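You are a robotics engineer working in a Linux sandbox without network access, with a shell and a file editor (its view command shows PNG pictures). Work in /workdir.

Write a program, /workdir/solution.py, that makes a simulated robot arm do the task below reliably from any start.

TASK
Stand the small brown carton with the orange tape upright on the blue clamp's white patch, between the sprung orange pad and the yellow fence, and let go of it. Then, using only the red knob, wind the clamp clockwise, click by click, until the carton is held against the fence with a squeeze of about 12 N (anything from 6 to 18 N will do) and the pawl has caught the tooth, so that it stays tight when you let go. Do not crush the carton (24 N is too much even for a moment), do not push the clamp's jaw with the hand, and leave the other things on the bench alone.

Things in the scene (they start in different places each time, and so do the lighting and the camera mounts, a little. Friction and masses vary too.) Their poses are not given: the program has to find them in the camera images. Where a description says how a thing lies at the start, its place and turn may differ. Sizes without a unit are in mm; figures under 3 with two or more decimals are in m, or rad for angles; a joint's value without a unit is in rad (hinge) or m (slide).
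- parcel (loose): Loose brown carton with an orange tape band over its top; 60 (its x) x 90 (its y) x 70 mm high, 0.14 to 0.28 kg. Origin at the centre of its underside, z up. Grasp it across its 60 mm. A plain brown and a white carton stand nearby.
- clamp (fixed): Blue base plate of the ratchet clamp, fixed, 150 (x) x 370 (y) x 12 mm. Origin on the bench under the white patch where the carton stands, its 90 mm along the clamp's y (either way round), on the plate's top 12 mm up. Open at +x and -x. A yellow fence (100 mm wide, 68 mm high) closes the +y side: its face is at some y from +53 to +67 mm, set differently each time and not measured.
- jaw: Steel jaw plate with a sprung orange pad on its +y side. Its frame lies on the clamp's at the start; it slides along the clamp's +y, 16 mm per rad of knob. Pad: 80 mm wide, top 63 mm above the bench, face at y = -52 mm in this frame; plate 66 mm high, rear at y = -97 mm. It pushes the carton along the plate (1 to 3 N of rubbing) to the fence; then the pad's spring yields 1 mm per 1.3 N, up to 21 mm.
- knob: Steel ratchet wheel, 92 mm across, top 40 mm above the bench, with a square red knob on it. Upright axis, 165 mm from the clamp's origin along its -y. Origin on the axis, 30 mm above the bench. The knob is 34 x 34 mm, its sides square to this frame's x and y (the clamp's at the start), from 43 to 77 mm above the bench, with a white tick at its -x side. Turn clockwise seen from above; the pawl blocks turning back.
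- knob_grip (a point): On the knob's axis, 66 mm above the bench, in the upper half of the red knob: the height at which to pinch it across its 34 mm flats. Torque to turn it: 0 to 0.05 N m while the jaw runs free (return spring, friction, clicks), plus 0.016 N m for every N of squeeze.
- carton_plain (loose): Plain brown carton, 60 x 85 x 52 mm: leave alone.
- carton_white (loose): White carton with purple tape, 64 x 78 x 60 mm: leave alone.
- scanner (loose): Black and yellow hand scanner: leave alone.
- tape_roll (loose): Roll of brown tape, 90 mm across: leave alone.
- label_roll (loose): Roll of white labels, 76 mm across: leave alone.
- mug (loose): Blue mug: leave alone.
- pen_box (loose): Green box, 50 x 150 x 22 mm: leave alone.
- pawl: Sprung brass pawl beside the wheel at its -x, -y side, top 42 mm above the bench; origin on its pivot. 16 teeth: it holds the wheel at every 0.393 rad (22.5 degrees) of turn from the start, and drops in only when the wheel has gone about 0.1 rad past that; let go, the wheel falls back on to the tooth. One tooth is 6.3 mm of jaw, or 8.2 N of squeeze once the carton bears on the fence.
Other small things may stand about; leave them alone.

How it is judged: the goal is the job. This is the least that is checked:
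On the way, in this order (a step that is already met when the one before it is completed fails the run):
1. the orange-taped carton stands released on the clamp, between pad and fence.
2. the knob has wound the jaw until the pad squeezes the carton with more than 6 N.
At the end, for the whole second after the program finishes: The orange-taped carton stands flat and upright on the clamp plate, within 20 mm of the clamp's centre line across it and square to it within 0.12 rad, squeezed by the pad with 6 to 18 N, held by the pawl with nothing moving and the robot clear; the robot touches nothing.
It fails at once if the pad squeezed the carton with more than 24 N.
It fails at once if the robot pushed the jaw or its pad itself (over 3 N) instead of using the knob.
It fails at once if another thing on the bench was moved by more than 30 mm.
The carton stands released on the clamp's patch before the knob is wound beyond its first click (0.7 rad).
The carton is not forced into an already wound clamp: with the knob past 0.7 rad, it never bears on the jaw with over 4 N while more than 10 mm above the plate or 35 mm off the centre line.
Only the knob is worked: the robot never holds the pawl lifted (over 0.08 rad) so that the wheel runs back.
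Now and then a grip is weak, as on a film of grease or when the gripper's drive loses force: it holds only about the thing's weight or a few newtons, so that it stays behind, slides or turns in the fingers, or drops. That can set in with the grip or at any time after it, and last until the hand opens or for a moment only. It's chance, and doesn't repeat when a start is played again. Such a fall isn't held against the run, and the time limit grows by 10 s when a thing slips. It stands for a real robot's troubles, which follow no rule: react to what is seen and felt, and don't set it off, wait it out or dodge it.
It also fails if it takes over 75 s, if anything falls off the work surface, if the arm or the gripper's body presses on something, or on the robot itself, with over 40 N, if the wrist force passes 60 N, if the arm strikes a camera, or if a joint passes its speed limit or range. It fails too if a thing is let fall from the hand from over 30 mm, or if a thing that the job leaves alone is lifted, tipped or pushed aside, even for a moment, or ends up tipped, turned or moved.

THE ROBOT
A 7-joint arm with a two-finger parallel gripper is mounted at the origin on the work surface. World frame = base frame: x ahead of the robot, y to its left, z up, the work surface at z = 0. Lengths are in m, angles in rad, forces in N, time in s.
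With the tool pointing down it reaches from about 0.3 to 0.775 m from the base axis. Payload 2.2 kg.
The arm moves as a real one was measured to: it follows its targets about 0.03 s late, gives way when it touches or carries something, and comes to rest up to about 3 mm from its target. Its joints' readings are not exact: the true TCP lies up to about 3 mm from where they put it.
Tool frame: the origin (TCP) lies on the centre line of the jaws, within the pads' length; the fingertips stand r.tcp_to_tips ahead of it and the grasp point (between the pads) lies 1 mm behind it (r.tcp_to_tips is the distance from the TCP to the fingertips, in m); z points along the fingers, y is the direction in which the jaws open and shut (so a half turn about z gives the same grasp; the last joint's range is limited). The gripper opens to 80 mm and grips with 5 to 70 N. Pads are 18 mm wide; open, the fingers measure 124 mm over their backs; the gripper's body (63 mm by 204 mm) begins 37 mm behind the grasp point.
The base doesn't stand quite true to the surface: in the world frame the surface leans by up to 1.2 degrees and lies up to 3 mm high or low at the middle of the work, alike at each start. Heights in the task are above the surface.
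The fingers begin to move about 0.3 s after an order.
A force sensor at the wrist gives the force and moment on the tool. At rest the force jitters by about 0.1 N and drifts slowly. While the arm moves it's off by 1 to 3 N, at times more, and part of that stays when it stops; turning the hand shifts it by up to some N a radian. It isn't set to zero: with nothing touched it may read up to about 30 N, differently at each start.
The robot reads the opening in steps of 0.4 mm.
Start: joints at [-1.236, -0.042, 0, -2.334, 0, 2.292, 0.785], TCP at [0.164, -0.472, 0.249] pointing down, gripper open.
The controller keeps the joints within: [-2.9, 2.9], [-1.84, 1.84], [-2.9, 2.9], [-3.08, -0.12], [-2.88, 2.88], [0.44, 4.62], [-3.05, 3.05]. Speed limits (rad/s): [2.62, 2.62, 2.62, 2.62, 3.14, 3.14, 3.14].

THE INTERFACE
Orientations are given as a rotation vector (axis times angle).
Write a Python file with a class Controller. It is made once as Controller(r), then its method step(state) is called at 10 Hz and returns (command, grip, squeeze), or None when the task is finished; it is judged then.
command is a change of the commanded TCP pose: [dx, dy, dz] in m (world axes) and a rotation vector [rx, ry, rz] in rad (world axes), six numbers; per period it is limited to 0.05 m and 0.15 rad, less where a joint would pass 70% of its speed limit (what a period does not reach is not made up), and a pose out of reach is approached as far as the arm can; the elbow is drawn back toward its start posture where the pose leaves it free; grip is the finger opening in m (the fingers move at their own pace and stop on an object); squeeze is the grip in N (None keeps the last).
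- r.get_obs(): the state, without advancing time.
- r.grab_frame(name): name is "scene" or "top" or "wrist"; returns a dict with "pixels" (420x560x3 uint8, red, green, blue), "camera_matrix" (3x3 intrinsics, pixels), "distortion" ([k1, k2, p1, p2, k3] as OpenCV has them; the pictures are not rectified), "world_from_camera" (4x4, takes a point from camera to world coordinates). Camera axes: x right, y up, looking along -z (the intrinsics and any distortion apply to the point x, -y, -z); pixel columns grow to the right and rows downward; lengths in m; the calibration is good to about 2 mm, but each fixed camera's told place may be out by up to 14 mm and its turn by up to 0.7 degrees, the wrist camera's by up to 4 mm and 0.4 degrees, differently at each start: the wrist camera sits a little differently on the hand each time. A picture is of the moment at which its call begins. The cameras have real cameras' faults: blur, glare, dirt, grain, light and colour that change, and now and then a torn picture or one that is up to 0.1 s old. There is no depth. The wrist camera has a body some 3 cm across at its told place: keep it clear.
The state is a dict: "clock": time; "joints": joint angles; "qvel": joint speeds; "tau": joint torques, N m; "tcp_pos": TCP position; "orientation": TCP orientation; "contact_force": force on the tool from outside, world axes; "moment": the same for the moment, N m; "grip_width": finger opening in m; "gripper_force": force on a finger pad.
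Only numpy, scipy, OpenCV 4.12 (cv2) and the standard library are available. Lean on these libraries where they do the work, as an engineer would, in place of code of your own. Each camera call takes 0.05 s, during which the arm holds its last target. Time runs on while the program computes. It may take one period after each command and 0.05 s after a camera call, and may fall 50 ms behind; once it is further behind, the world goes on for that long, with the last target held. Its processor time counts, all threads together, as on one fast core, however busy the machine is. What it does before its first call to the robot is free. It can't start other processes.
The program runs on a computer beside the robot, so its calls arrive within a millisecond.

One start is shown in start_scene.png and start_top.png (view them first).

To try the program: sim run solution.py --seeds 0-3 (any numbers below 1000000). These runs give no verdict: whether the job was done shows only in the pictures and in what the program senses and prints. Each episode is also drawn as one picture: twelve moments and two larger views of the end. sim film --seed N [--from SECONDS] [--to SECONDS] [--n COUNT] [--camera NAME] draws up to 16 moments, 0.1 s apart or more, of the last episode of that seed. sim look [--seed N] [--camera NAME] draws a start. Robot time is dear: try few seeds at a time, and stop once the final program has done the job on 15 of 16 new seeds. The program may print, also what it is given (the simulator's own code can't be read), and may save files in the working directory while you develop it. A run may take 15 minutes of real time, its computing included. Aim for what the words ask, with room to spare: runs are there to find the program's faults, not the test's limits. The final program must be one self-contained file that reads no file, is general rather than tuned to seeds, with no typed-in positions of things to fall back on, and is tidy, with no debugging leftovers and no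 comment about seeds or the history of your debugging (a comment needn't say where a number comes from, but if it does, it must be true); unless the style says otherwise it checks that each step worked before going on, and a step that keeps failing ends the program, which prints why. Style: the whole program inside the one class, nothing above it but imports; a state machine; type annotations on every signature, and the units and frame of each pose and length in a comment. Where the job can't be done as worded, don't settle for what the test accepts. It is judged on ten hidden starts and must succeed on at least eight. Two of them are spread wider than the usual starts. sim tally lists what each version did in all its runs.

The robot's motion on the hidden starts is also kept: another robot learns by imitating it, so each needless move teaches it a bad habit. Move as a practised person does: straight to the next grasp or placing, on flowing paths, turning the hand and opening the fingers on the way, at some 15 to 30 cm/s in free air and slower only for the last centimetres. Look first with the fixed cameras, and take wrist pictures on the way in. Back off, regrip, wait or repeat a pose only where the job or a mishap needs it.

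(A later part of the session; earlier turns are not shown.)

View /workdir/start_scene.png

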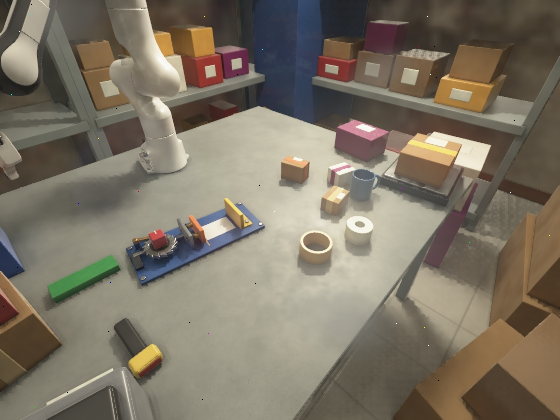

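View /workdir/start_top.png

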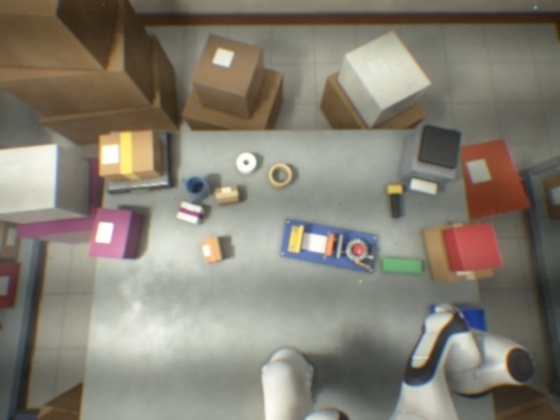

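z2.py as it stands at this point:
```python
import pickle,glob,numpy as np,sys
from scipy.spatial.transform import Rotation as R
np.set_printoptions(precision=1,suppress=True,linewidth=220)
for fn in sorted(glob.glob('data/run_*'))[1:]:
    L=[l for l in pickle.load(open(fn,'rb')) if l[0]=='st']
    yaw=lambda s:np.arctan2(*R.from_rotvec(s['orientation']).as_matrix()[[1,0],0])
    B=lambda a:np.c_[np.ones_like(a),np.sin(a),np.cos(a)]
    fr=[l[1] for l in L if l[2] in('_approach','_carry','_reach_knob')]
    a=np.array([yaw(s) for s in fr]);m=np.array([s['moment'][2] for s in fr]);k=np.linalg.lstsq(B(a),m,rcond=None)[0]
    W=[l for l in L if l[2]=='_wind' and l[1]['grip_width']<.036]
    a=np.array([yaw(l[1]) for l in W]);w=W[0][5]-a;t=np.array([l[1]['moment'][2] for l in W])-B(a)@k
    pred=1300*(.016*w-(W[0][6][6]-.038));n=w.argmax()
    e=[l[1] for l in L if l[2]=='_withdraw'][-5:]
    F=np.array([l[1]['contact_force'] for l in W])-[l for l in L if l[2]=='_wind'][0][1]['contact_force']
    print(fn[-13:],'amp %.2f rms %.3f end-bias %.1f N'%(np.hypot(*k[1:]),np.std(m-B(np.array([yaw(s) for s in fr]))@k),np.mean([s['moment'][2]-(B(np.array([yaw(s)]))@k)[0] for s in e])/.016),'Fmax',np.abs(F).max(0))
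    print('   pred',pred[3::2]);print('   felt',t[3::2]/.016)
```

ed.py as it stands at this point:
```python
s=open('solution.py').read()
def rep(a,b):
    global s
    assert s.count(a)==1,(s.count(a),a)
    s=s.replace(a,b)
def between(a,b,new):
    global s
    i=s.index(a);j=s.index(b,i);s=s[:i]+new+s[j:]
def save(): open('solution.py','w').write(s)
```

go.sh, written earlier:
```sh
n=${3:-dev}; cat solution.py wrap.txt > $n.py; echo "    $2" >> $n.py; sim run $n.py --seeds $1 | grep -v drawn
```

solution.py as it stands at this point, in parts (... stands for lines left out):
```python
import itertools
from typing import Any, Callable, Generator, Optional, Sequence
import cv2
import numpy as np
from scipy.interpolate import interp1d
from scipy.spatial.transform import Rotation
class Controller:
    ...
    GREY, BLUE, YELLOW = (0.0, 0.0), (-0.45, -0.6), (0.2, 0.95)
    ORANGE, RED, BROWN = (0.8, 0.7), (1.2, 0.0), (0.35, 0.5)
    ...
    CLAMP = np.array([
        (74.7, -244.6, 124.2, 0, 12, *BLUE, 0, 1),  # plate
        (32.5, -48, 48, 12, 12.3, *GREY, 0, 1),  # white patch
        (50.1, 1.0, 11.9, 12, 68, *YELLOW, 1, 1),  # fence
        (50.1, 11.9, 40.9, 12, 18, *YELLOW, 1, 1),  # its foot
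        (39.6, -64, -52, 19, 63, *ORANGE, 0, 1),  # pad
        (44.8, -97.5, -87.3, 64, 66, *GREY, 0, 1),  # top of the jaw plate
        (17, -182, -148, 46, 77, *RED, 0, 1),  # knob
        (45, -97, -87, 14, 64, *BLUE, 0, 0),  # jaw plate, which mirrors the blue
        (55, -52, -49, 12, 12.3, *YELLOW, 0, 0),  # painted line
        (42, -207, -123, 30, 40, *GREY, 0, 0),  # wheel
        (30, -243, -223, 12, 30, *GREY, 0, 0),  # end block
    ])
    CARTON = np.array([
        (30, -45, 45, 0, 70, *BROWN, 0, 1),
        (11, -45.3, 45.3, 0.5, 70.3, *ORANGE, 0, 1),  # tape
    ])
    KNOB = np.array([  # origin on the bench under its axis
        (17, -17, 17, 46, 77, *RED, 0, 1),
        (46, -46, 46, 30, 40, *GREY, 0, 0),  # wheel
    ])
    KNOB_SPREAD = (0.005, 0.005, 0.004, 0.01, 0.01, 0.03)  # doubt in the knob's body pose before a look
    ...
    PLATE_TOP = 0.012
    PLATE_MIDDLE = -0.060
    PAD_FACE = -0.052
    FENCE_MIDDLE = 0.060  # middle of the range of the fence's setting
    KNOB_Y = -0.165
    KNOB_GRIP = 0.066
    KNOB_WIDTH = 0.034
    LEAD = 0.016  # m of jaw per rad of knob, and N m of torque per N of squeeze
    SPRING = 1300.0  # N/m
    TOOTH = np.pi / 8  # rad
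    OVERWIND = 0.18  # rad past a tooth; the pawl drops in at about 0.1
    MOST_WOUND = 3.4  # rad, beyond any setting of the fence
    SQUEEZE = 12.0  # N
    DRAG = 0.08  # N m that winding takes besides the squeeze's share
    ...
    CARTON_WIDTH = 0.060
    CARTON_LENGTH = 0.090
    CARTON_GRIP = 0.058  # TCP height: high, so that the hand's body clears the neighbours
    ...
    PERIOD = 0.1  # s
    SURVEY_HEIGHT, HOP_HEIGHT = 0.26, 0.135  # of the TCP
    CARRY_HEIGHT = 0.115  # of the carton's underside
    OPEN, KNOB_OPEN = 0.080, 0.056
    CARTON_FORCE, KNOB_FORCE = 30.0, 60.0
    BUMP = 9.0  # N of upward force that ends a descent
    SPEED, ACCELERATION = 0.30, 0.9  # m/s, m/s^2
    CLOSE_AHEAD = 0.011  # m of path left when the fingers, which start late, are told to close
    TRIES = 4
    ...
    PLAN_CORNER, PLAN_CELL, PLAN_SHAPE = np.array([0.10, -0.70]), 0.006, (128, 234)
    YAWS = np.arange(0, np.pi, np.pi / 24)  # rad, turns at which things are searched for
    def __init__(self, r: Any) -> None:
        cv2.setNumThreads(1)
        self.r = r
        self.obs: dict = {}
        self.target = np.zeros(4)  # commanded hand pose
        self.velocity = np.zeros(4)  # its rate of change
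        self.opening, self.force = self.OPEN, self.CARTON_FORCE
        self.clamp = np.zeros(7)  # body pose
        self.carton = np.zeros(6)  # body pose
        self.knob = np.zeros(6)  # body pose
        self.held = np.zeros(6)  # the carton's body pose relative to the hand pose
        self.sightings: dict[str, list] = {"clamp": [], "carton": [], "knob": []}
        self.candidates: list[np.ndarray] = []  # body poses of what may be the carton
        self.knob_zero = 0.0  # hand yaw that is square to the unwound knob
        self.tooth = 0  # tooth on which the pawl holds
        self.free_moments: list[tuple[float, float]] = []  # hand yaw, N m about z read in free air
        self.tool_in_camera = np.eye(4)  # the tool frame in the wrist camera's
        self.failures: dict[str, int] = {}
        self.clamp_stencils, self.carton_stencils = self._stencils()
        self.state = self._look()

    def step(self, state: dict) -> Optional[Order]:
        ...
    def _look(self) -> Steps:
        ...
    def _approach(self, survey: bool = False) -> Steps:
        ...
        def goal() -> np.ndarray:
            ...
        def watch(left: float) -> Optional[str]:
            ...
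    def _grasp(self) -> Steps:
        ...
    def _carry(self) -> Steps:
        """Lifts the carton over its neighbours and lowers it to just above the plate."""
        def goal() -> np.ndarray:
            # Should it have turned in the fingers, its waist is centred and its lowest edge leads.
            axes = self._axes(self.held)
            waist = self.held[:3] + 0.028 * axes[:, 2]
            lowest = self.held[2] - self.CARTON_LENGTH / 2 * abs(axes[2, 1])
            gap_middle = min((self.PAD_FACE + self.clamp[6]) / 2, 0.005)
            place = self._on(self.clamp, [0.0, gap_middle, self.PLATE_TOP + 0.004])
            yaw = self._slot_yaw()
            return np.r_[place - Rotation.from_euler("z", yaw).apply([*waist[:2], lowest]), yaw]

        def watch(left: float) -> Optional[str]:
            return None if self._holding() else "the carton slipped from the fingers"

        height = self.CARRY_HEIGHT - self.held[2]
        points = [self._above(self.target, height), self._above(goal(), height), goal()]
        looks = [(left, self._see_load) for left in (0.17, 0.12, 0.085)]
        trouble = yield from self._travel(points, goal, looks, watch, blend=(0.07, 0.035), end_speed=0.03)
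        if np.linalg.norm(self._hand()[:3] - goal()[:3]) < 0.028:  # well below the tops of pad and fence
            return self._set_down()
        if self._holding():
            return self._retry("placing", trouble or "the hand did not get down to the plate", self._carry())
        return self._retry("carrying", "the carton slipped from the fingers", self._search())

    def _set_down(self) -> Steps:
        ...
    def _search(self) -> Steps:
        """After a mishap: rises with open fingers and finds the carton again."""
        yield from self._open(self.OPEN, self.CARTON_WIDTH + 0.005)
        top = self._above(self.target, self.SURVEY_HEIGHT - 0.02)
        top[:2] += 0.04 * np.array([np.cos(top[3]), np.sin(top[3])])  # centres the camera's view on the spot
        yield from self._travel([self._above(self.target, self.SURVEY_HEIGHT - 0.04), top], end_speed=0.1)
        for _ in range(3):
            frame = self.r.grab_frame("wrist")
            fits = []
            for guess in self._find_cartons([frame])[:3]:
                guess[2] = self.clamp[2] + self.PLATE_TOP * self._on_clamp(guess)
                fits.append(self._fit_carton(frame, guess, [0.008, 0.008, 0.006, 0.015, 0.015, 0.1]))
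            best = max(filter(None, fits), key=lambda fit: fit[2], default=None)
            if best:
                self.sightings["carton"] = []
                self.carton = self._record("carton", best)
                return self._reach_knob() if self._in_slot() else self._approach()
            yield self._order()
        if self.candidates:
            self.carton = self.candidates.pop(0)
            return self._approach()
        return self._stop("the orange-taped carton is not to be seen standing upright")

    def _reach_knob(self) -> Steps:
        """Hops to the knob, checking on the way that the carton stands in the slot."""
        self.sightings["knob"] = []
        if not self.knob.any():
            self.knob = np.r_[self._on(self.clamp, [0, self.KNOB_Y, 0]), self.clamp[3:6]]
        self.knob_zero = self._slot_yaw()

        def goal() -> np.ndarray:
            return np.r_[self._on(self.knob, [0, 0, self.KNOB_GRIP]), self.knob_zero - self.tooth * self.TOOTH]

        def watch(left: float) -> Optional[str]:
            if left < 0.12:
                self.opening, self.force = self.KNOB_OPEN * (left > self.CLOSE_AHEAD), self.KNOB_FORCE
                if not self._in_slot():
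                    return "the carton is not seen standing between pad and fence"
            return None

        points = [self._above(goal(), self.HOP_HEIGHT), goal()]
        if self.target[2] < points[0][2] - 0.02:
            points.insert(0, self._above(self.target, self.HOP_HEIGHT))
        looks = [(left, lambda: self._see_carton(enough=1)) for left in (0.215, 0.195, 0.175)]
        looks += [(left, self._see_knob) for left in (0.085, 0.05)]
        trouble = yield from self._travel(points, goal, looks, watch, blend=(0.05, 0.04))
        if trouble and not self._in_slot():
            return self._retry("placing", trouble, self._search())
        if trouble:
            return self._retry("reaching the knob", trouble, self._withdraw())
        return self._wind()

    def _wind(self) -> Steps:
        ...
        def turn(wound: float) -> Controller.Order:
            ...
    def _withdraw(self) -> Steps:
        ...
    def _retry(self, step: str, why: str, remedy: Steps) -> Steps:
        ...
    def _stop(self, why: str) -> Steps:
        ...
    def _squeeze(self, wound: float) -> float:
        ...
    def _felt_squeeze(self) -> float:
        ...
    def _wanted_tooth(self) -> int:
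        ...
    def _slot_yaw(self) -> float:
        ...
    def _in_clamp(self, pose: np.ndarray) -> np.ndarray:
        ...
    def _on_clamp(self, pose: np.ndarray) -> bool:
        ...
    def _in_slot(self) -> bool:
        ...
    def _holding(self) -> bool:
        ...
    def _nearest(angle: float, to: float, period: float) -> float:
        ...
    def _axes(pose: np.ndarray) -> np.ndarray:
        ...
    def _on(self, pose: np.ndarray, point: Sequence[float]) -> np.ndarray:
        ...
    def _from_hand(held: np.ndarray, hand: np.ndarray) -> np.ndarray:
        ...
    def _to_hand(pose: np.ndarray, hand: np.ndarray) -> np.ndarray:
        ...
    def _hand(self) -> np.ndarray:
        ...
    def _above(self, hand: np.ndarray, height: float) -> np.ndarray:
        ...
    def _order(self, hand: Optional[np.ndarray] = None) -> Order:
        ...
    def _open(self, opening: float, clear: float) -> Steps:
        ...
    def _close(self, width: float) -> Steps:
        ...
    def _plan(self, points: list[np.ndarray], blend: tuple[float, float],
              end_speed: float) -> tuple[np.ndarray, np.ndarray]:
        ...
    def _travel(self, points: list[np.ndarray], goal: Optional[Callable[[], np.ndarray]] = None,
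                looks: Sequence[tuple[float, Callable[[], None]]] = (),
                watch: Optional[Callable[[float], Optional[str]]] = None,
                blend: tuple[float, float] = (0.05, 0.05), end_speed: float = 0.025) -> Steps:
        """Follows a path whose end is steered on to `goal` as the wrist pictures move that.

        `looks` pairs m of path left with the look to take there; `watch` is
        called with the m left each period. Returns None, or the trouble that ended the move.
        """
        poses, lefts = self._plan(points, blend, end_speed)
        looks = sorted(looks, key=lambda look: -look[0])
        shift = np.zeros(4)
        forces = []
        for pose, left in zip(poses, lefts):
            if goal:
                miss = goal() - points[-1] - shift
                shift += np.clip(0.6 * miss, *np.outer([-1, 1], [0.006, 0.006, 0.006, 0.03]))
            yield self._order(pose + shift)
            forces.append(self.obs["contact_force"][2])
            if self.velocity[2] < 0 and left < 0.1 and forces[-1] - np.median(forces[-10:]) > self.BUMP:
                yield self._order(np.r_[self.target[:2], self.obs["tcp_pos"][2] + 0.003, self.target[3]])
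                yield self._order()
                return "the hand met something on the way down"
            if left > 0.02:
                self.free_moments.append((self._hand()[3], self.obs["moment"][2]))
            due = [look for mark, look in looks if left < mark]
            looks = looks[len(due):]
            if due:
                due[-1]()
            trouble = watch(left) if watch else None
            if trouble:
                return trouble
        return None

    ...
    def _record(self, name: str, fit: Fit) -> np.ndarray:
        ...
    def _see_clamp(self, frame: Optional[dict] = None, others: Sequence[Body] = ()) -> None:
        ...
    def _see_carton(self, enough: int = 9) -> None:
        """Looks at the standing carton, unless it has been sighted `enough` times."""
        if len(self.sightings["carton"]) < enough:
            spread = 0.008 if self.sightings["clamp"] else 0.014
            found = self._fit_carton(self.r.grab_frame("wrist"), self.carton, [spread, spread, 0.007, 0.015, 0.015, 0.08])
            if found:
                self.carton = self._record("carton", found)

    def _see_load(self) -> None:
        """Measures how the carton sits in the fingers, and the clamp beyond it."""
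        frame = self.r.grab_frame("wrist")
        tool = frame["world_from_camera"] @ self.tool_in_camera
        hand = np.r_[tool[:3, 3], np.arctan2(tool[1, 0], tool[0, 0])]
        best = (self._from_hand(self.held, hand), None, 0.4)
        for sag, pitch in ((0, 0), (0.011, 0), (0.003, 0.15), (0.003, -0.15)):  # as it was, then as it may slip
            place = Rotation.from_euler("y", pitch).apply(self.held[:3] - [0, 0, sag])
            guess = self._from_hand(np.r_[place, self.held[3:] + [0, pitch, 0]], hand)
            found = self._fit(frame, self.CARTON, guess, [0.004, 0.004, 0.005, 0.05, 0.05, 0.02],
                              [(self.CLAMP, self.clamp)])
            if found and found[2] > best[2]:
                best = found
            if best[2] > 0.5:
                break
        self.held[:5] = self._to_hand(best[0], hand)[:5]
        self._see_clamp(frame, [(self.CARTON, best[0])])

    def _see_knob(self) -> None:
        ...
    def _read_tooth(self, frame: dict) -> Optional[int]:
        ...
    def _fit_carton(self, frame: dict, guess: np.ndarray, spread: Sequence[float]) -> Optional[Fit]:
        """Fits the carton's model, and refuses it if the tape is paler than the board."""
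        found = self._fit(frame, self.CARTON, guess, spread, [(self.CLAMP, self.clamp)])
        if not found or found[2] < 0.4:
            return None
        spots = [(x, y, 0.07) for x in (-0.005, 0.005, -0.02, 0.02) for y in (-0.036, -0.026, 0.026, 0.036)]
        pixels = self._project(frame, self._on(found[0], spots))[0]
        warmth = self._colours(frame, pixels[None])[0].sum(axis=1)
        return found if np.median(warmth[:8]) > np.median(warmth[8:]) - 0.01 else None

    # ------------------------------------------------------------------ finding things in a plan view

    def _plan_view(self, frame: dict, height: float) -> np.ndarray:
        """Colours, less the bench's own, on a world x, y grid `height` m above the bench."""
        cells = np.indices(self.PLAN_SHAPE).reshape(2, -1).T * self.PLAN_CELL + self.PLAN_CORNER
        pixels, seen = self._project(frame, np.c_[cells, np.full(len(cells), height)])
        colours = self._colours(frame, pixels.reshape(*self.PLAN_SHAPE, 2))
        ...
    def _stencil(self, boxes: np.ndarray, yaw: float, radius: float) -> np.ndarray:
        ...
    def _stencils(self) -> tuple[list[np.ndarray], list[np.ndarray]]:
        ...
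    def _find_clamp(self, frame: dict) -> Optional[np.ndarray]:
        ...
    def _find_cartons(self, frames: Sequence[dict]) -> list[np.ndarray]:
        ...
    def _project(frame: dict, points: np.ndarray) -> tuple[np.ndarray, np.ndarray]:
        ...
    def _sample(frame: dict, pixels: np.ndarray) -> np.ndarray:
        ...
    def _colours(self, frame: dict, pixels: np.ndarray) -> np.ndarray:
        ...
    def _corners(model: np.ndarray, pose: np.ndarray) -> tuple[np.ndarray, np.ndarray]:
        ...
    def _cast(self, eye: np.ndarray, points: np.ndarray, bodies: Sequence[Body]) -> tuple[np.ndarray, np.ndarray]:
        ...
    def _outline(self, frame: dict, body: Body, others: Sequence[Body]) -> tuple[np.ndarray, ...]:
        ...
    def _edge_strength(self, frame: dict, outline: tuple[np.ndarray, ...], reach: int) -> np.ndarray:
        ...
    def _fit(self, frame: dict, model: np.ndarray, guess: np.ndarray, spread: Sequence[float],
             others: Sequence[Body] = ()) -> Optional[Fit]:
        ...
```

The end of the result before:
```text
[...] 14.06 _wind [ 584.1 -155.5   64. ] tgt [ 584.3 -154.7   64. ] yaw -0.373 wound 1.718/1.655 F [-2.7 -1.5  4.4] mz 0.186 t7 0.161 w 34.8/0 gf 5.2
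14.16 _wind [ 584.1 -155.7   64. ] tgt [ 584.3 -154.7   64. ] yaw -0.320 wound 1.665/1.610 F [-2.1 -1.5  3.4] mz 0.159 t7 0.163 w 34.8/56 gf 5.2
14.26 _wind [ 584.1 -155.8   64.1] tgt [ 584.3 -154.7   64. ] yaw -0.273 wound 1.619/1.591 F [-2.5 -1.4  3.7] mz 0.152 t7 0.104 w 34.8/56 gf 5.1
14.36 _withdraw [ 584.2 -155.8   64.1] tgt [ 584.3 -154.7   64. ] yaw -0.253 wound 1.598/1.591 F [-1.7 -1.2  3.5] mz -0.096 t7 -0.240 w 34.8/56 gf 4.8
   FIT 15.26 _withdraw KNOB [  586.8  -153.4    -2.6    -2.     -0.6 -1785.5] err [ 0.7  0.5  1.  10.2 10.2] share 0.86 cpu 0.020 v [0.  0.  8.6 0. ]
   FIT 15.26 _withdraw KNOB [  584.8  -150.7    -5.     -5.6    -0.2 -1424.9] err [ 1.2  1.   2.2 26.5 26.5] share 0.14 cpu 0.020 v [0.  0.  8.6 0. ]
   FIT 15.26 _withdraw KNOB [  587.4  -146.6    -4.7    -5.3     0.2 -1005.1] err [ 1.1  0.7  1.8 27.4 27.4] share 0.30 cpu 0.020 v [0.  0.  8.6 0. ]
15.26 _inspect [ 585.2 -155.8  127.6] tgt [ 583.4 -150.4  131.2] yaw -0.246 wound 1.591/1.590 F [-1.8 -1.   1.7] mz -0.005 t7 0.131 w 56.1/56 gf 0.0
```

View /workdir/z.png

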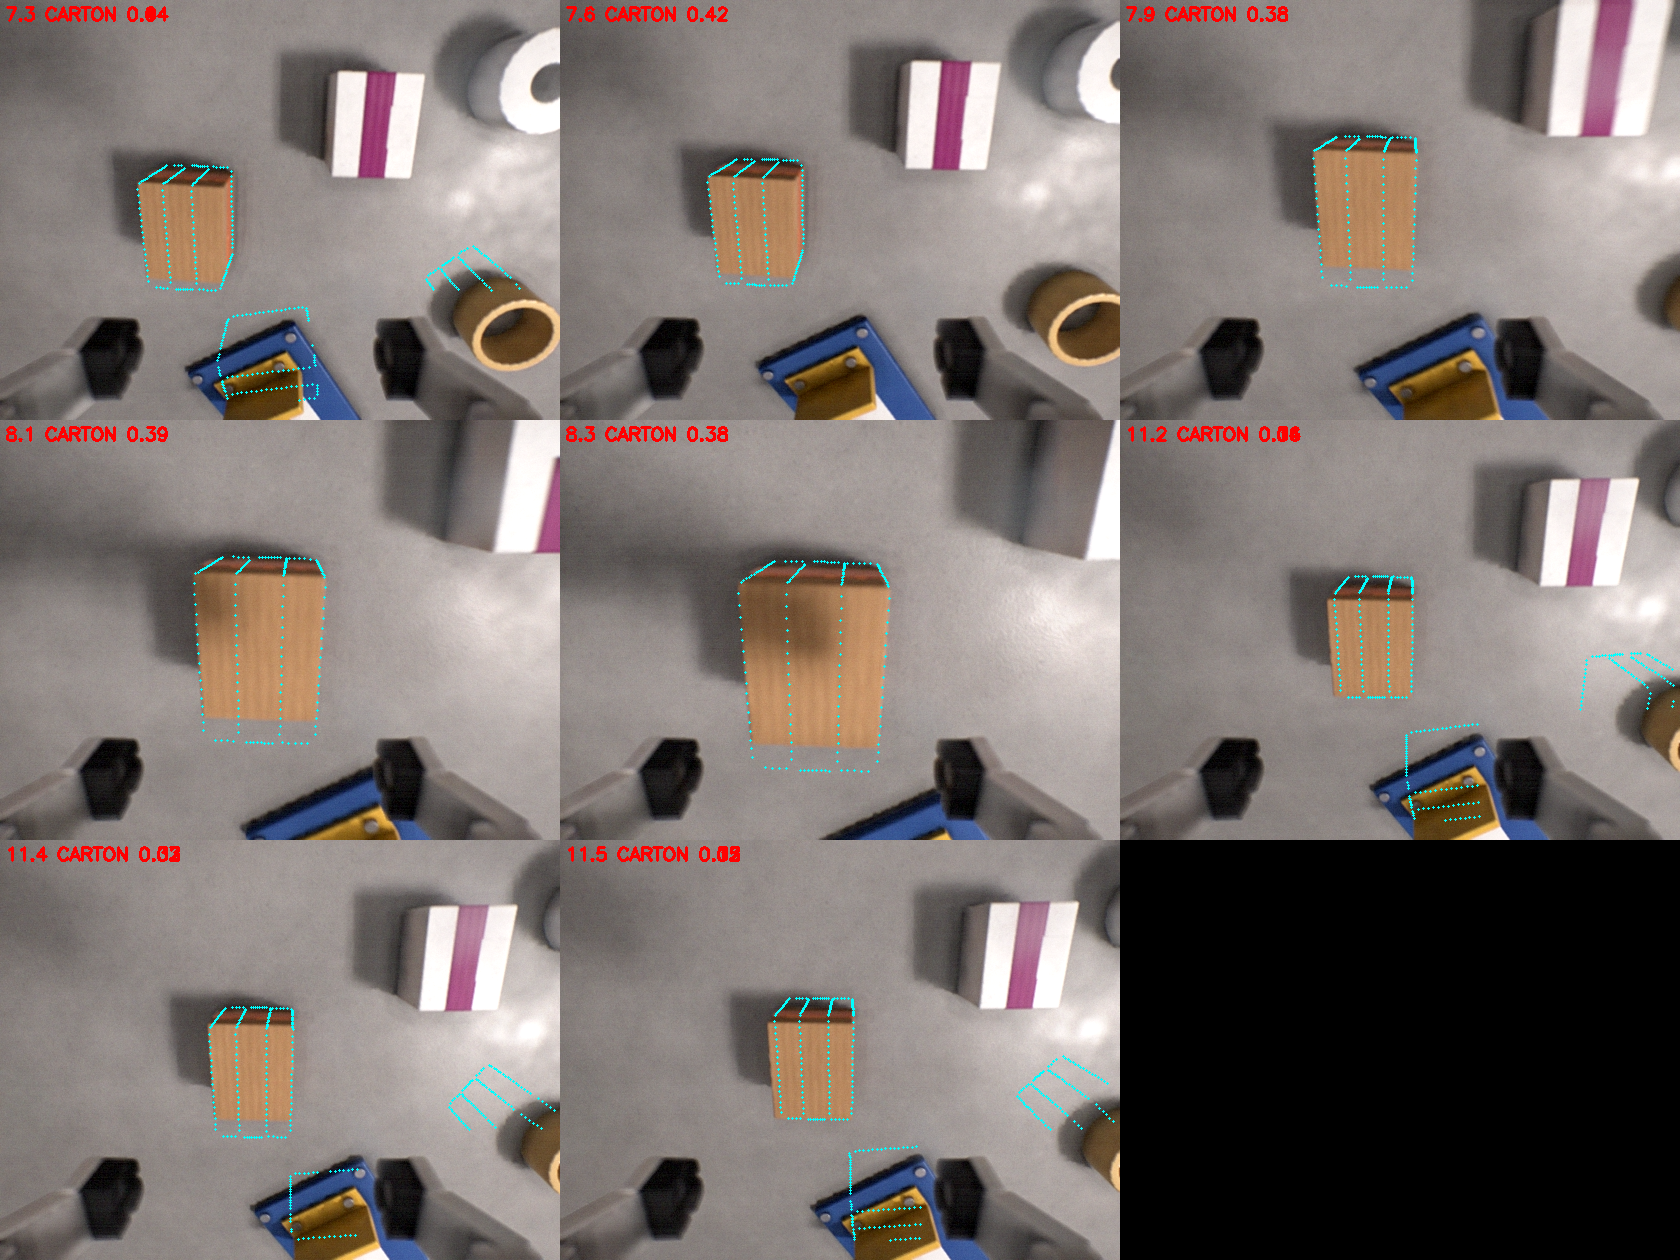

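```bash
cd /workdir; cat > z2.py <<'E'
import pickle,glob,numpy as np
from solution import Controller
c=Controller(None)
for fn in sorted(glob.glob('data/run_*')):
    o=[]
    for l in pickle.load(open(fn,'rb')):
        if l[0]=='fit' and l[4]=='CARTON' and l[2]!='_carry' and l[8] and l[8][2]>.3:
            f=dict(l[3]);spots = [(x, y, 0.07) for x in (-0.005, 0.005, -0.02, 0.02) for y in (-0.036, -0.026, 0.026, 0.036)]
            px=c._project(f,c._on(l[8][0],spots))[0];w=c._colours(f,px[None])[0].sum(1)
            o.append('%.2f/%.2f/%d'%(l[8][2],np.median(w[:8])-np.median(w[8:]),np.median(c._sample(f,px[None])[0,:8,1])))
    print(fn[-13:],*o)
    print('      in hand',[round(l[8][2],2) for l in pickle.load(open(fn,'rb')) if l[0]=='fit' and l[4]=='CARTON' and l[2]=='_carry' and l[8]])
E
python3 z2.py
```

```text
217810392.pkl 0.63/-0.17/255 0.37/0.01/255 0.55/0.25/206 0.72/0.24/244
      in hand [np.float64(0.62), np.float64(0.74), np.float64(0.7)]
218013645.pkl 0.88/0.32/130 0.75/0.26/145 0.78/0.21/151 0.73/0.42/141
      in hand [np.float64(0.52), np.float64(0.64), np.float64(0.54)]
218016411.pkl 0.73/-0.18/255 0.64/0.15/255 0.53/0.25/205 0.78/0.19/254
      in hand [np.float64(0.63), np.float64(0.72), np.float64(0.72)]
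218016651.pkl 0.85/0.23/164 0.78/0.34/155 0.76/0.39/131 0.74/0.23/171
      in hand [np.float64(0.7), np.float64(0.86), np.float64(0.96)]
218234091.pkl 0.80/0.42/138 0.75/0.35/139 0.69/0.29/145 0.54/0.30/137
      in hand [np.float64(0.58), np.float64(0.53), np.float64(0.76)]
218235317.pkl 0.84/0.48/113 0.85/0.51/112 0.95/0.58/110 0.77/0.51/127
      in hand [np.float64(0.82), np.float64(0.78), np.float64(0.86)]
218237002.pkl 0.79/0.46/110 0.81/0.58/99 0.83/0.60/94 0.87/0.44/122
      in hand [np.float64(0.68), np.float64(0.74), np.float64(0.68)]
218242023.pkl 0.80/0.50/132 0.81/0.37/144 0.77/0.39/141 0.65/0.42/127
      in hand [np.float64(0.46), np.float64(0.57), np.float64(0.69)]
218298335.pkl 0.95/0.49/122 0.75/0.19/146 0.76/0.03/174 0.64/0.32/125
      in hand [np.float64(0.6), np.float64(0.7), np.float64(0.71)]
218301895.pkl 0.89/0.37/138 0.79/0.46/133 0.95/0.52/136 0.76/0.40/162
      in hand [np.float64(0.79), np.float64(0.78), np.float64(0.83)]
218616166.pkl 0.91/0.47/87 0.94/0.38/104 0.78/0.45/108 0.67/0.45/117
      in hand [np.float64(0.47), np.float64(0.49), np.float64(0.31), np.float64(0.46), np.float64(0.76), np.float64(0.7)]
218616223.pkl 0.84/0.60/97 0.73/0.59/98 0.69/0.42/131
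      in hand [np.float64(0.57), np.float64(0.64), np.float64(0.82)]
218619218.pkl 0.79/-0.02/175 0.80/0.05/164 0.76/-0.01/174 0.66/0.43/111
      in hand [np.float64(0.65), np.float64(0.65), np.float64(0.84)]
218624105.pkl 0.83/0.23/165 0.95/0.32/147 0.94/0.35/140 0.57/0.24/151
      in hand [np.float64(0.68), np.float64(0.85), np.float64(0.72)]
218686189.pkl 0.90/0.57/111 0.72/0.55/125 0.80/0.48/136 0.40/0.00/133 0.42/0.01/131 0.38/0.01/136 0.39/-0.00/138 0.38/0.02/124 0.36/0.00/135 0.33/-0.00/139 0.33/0.00/133
      in hand []
218696020.pkl 0.91/0.53/118 0.67/0.47/125 0.79/0.47/127 0.69/0.49/112
      in hand [np.float64(0.57), np.float64(0.61), np.float64(0.85)]
218697007.pkl 0.74/0.44/98 0.68/0.49/100 0.65/-0.04/164 0.76/0.09/151
      in hand [np.float64(0.59), np.float64(0.63), np.float64(0.91)]
218703120.pkl 0.79/0.44/130 0.93/0.55/117 0.93/0.55/118 0.94/0.53/126 0.46/-0.07/79 0.95/0.53/123 0.93/0.54/122 0.94/0.56/114 0.84/0.41/147
      in hand [np.float64(0.83), np.float64(0.87), np.float64(0.9)]
```

```bash
cd /workdir; cat > z2.py <<'E'
import pickle,glob,numpy as np,cv2
from solution import Controller
c=Controller(None);ims=[]
spots = [(x, y, 0.07) for x in (-0.005, 0.005, -0.02, 0.02) for y in (-0.036, -0.026, 0.026, 0.036)]
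def st(f,r):
    px=c._project(f,c._on(r[0],spots))[0];w=c._colours(f,px[None])[0];d=np.median(w[:8],0)-np.median(w[8:],0)
    return '%.2f/%.2f,%.2f/z%.0f'%(r[2],*d,r[0][2]*1e3)
for fn in sorted(glob.glob('data/run_*')):
    L=pickle.load(open(fn,'rb'));F={l[1]:dict(l[2]) for l in L if l[0]=='f' and l[1]!='wrist'}
    c.clamp=[l for l in L if l[0]=='st'][0][6];cs=[k for k in c._find_cartons([F['top'],F['scene']]) if not c._on_clamp(k)]
    fits=[l for l in L if l[0]=='fit' and l[4]=='CARTON' and l[2]=='_approach' and l[8]][:3]
    o=[]
    for l in fits:
        f=dict(l[3])
        for k in cs[1:3]:
            g=k.copy();g[:3]+=fits[0][8][0][:3]-cs[0][:3]
            r=c._fit(f,c.CARTON,g,[.008,.008,.007,.015,.015,.08])
            if r and r[2]>.2:o.append(st(f,r))
    print(fn[-13:],*[st(dict(l[3]),l[8]) for l in fits],' | others',*o)
    if fn[-13:-4] in('218619218','218697007'):ims.append(np.hstack([l[3]['pixels'][...,::-1] for l in fits]))
cv2.imwrite('z.png',np.vstack(ims))
E
python3 z2.py
```

View /workdir/z.png

```text
217810392.pkl 0.63/0.00,-0.17/z-11 0.37/0.00,0.01/z-9 0.55/0.10,0.17/z-10  | others 0.59/-0.03,-0.00/z-13
218013645.pkl 0.88/0.26,0.06/z-10 0.75/0.23,0.03/z-8 0.78/0.21,-0.00/z-8  | others 0.47/-0.03,0.16/z-15 0.48/0.07,0.13/z-4 0.72/0.14,0.05/z-14
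218016411.pkl 0.73/0.00,-0.18/z-11 0.64/0.00,0.14/z-11 0.53/0.10,0.16/z-11  | others 0.57/-0.04,0.01/z-13
218016651.pkl 0.85/0.18,0.06/z-10 0.78/0.23,0.11/z-9 0.76/0.26,0.12/z-7  | others
218234091.pkl 0.80/0.29,0.13/z-9 0.75/0.26,0.08/z-4 0.69/0.26,0.05/z-4  | others 0.58/-0.08,-0.12/z-5
218235317.pkl 0.84/0.33,0.15/z-8 0.85/0.34,0.17/z-7 0.95/0.35,0.22/z-7  | others
218237002.pkl 0.79/0.39,0.07/z-10 0.81/0.43,0.16/z-11 0.83/0.44,0.16/z-12  | others 0.45/0.03,0.05/z-6
218242023.pkl 0.80/0.35,0.16/z-13 0.81/0.29,0.08/z-12 0.77/0.31,0.09/z-13  | others 0.29/-0.10,0.09/z-16 0.47/-0.13,-0.03/z-35 0.51/0.01,0.14/z-19
218298335.pkl 0.95/0.29,0.20/z-10 0.75/0.18,0.01/z-8 0.76/0.09,-0.06/z-7  | others
218301895.pkl 0.89/0.29,0.08/z-10 0.79/0.32,0.14/z-8 0.95/0.33,0.18/z-9  | others
218616166.pkl 0.91/0.35,0.12/z-11 0.94/0.32,0.06/z-10 0.78/0.34,0.10/z-11  | others 0.32/-0.13,-0.05/z-15 0.37/-0.09,-0.10/z-10 0.73/0.03,0.00/z-12
218616223.pkl 0.84/0.32,0.28/z-8 0.73/0.32,0.28/z-7  | others 0.51/-0.07,-0.01/z-8 0.46/-0.13,-0.01/z-25
218619218.pkl 0.79/0.08,-0.11/z-12 0.80/0.14,-0.09/z-10 0.76/0.09,-0.10/z-10  | others 0.54/-0.10,-0.03/z-11 0.63/-0.09,-0.12/z-9
218624105.pkl 0.83/0.20,0.03/z-8 0.95/0.27,0.06/z-7 0.94/0.28,0.07/z-9  | others 0.48/-0.11,0.00/z-15 0.71/0.17,0.43/z-10
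218686189.pkl 0.90/0.37,0.20/z-7 0.72/0.35,0.21/z-7 0.80/0.30,0.18/z-8  | others 0.34/-0.01,0.01/z-10 0.34/0.14,0.10/z-9 0.56/0.03,0.02/z-13
218696020.pkl 0.91/0.39,0.14/z-9 0.67/0.38,0.10/z-8 0.79/0.37,0.10/z-8  | others 0.25/0.20,0.18/z-24 0.40/-0.00,-0.01/z-11 0.46/-0.01,-0.01/z-11
218697007.pkl 0.74/0.38,0.06/z-10 0.68/0.39,0.10/z-10  | others
218703120.pkl 0.79/0.29,0.15/z-5 0.93/0.32,0.23/z-5 0.93/0.32,0.23/z-7  | others
Traceback (most recent call last):
  File "/workdir/z2.py", line 21, in <module>
    cv2.imwrite('z.png',np.vstack(ims))
                        ~~~~~~~~~^^^^^
ValueError: all the input array dimensions except for the concatenation axis must match exactly, but along dimension 1, the array at index 0 has size 1680 and the array at index 1 has size 1120
```

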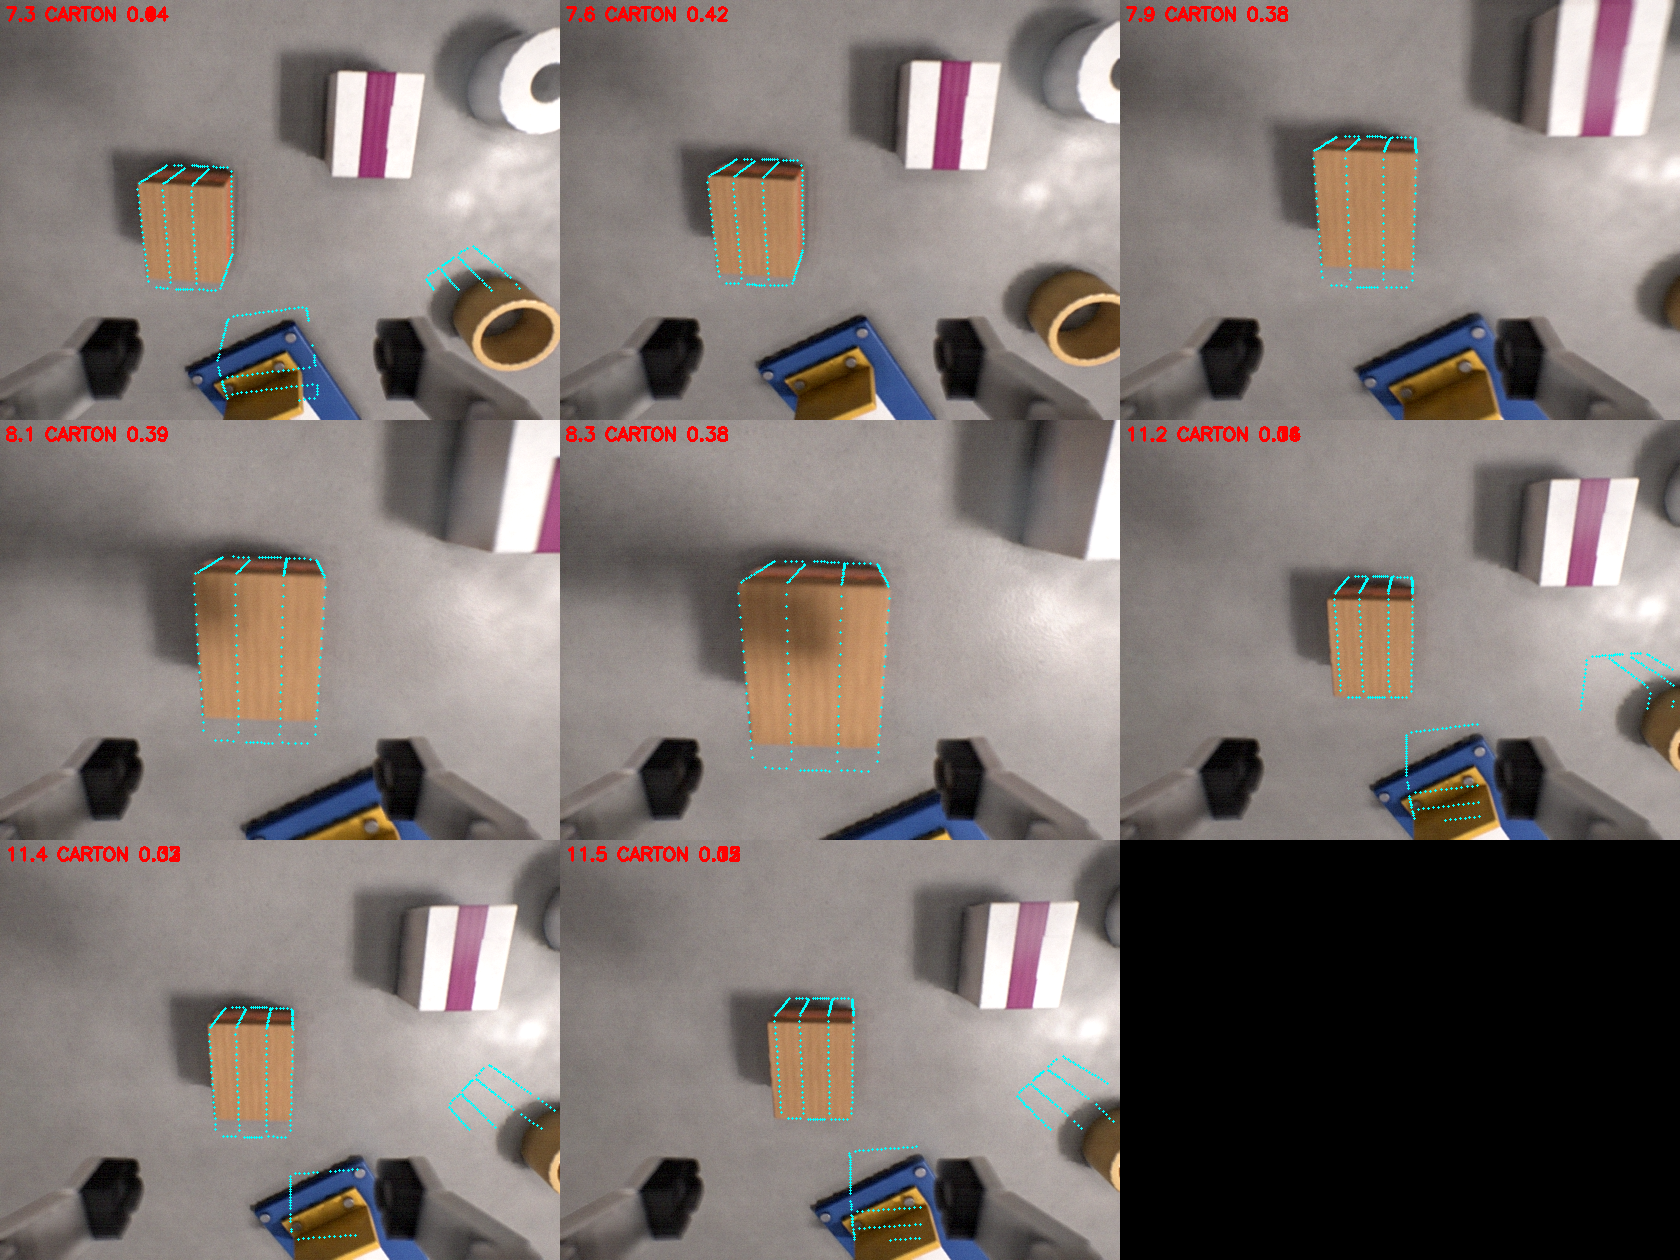

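```bash
cd /workdir; python3 - <<'E'
import ed;from ed import rep,between
rep("and refuses it if the tape is paler than the board","and accepts it only if the tape is redder than the board beside it")
between("        pixels = self._project(frame, self._on(found[0]","    # ------------------------------------------------------------------ finding",'''        pixels = self._project(frame, self._on(found[0], spots))[0].reshape(2, -1, 2)  # on the tape, on the board
        tape, board = np.median(self._colours(frame, pixels)[..., 0], axis=1)
        washed_out = np.median(self._sample(frame, pixels)[0, :, 0]) > 252 and found[2] > 0.5
        return found if tape - board > (-0.01 if washed_out else 0.04) else None

''')
rep('''            if found and found[2] > best[2]:
''','''            if found and found[2] > best[2] + 0.1:
''')
rep("best = (self._from_hand(self.held, hand), None, 0.4)","best = (self._from_hand(self.held, hand), np.zeros(6), 0.3)")
rep('''            if trouble:
                return trouble
''','''            if trouble:
                yield self._order(self.target + 0.5 * self.PERIOD * self.velocity)  # brakes gently
                return trouble
''')
rep("        self.knob = np.zeros(6)  # body pose\n","        self.knob: Optional[np.ndarray] = None  # body pose\n")
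rep("if not self.knob.any():","if self.knob is None:")
rep('''            found = self._fit_carton(self.r.grab_frame("wrist"), self.carton, [spread''','''            frame = self.r.grab_frame("wrist")
            found = self._fit_carton(frame, self.carton, [spread''')
rep('''        if self._holding():
            return self._retry("placing", trouble or "the hand did not get down to the plate", self._carry())
        return self._retry("carrying", "the carton slipped from the fingers", self._search())''','''        if self._holding():
            return self._retry("placing", trouble or "the hand did not get down to the plate", self._carry())
        return self._retry("carrying", trouble or "the carton was lost", self._search())''')
ed.save()
E
(sh go.sh 17 "FAULT=('open','_wind',1.8,0.3)" fa > o1 &
sh go.sh 10 "FAULT=('open','_carry',1.3,0.4)" fb > o2 &
sh go.sh 18 "FAULT=('weak','_grasp',-0.01,1.4)" fc > o3 &
sh go.sh 19 "FAULT=('weak','_carry',0.0,4.0)" fd > o4; wait); cat o1 o2 o3 o4; python3 insp.py $(ls -t data/run_* | head -4)
```

```text
seed 17: ran (21.16 s, 0.06 s of it while the program computed)
  peaks (forces smoothed over 0.04 s; joint_speed as a share of its limit): {'wrist_N': 10.53, 'joint_speed': 0.57}
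  printed:
    13.3 s, winding: the knob slipped in the fingers
    14.0 s, tightening: the pawl holds only tooth 4
    done: the pawl holds tooth 5, squeeze about 14.3 N
    data/run_218859661.pkl
1 run
seed 10: ran (9.15 s)
  peaks (forces smoothed over 0.04 s; joint_speed as a share of its limit): {'wrist_N': 4.82, 'joint_speed': 0.52}
  printed:
    6.6 s, carrying: the carton slipped from the fingers
    giving up: the orange-taped carton is not to be seen standing upright
    data/run_218830336.pkl
1 run
seed 18: ran (19.13 s, 0.08 s of it while the program computed)
  peaks (forces smoothed over 0.04 s; joint_speed as a share of its limit): {'wrist_N': 8.71, 'joint_speed': 0.46}
  printed:
    5.6 s: the grip is weak or askew, opening
    done: the pawl holds tooth 5, squeeze about 11.3 N
    data/run_218856781.pkl
1 run
seed 19: ran (17.65 s)
  peaks (forces smoothed over 0.04 s; joint_speed as a share of its limit): {'wrist_N': 5.04, 'joint_speed': 0.53}
  printed:
    done: the pawl holds tooth 5, squeeze about 8.9 N
    data/run_218849577.pkl
1 run
data/run_218859661.pkl tooth 5 fence 58.4/58.9 carton [ 0.6 12.6 13.7] skew 0.004 tilt [-0.    -0.001] SQ pad 14.1 predicted 14.3
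data/run_218856781.pkl tooth 5 fence 60.7/61.5 carton [ 0.3 16.3 12.4] skew -0.003 tilt [-0.001  0.001] SQ pad 10.7 predicted 11.3
data/run_218849577.pkl tooth 5 fence 62.6/63.5 carton [ 0.6 18.  12.2] skew 0.002 tilt [-0.002  0.   ] SQ pad 8.6 predicted 8.9
```

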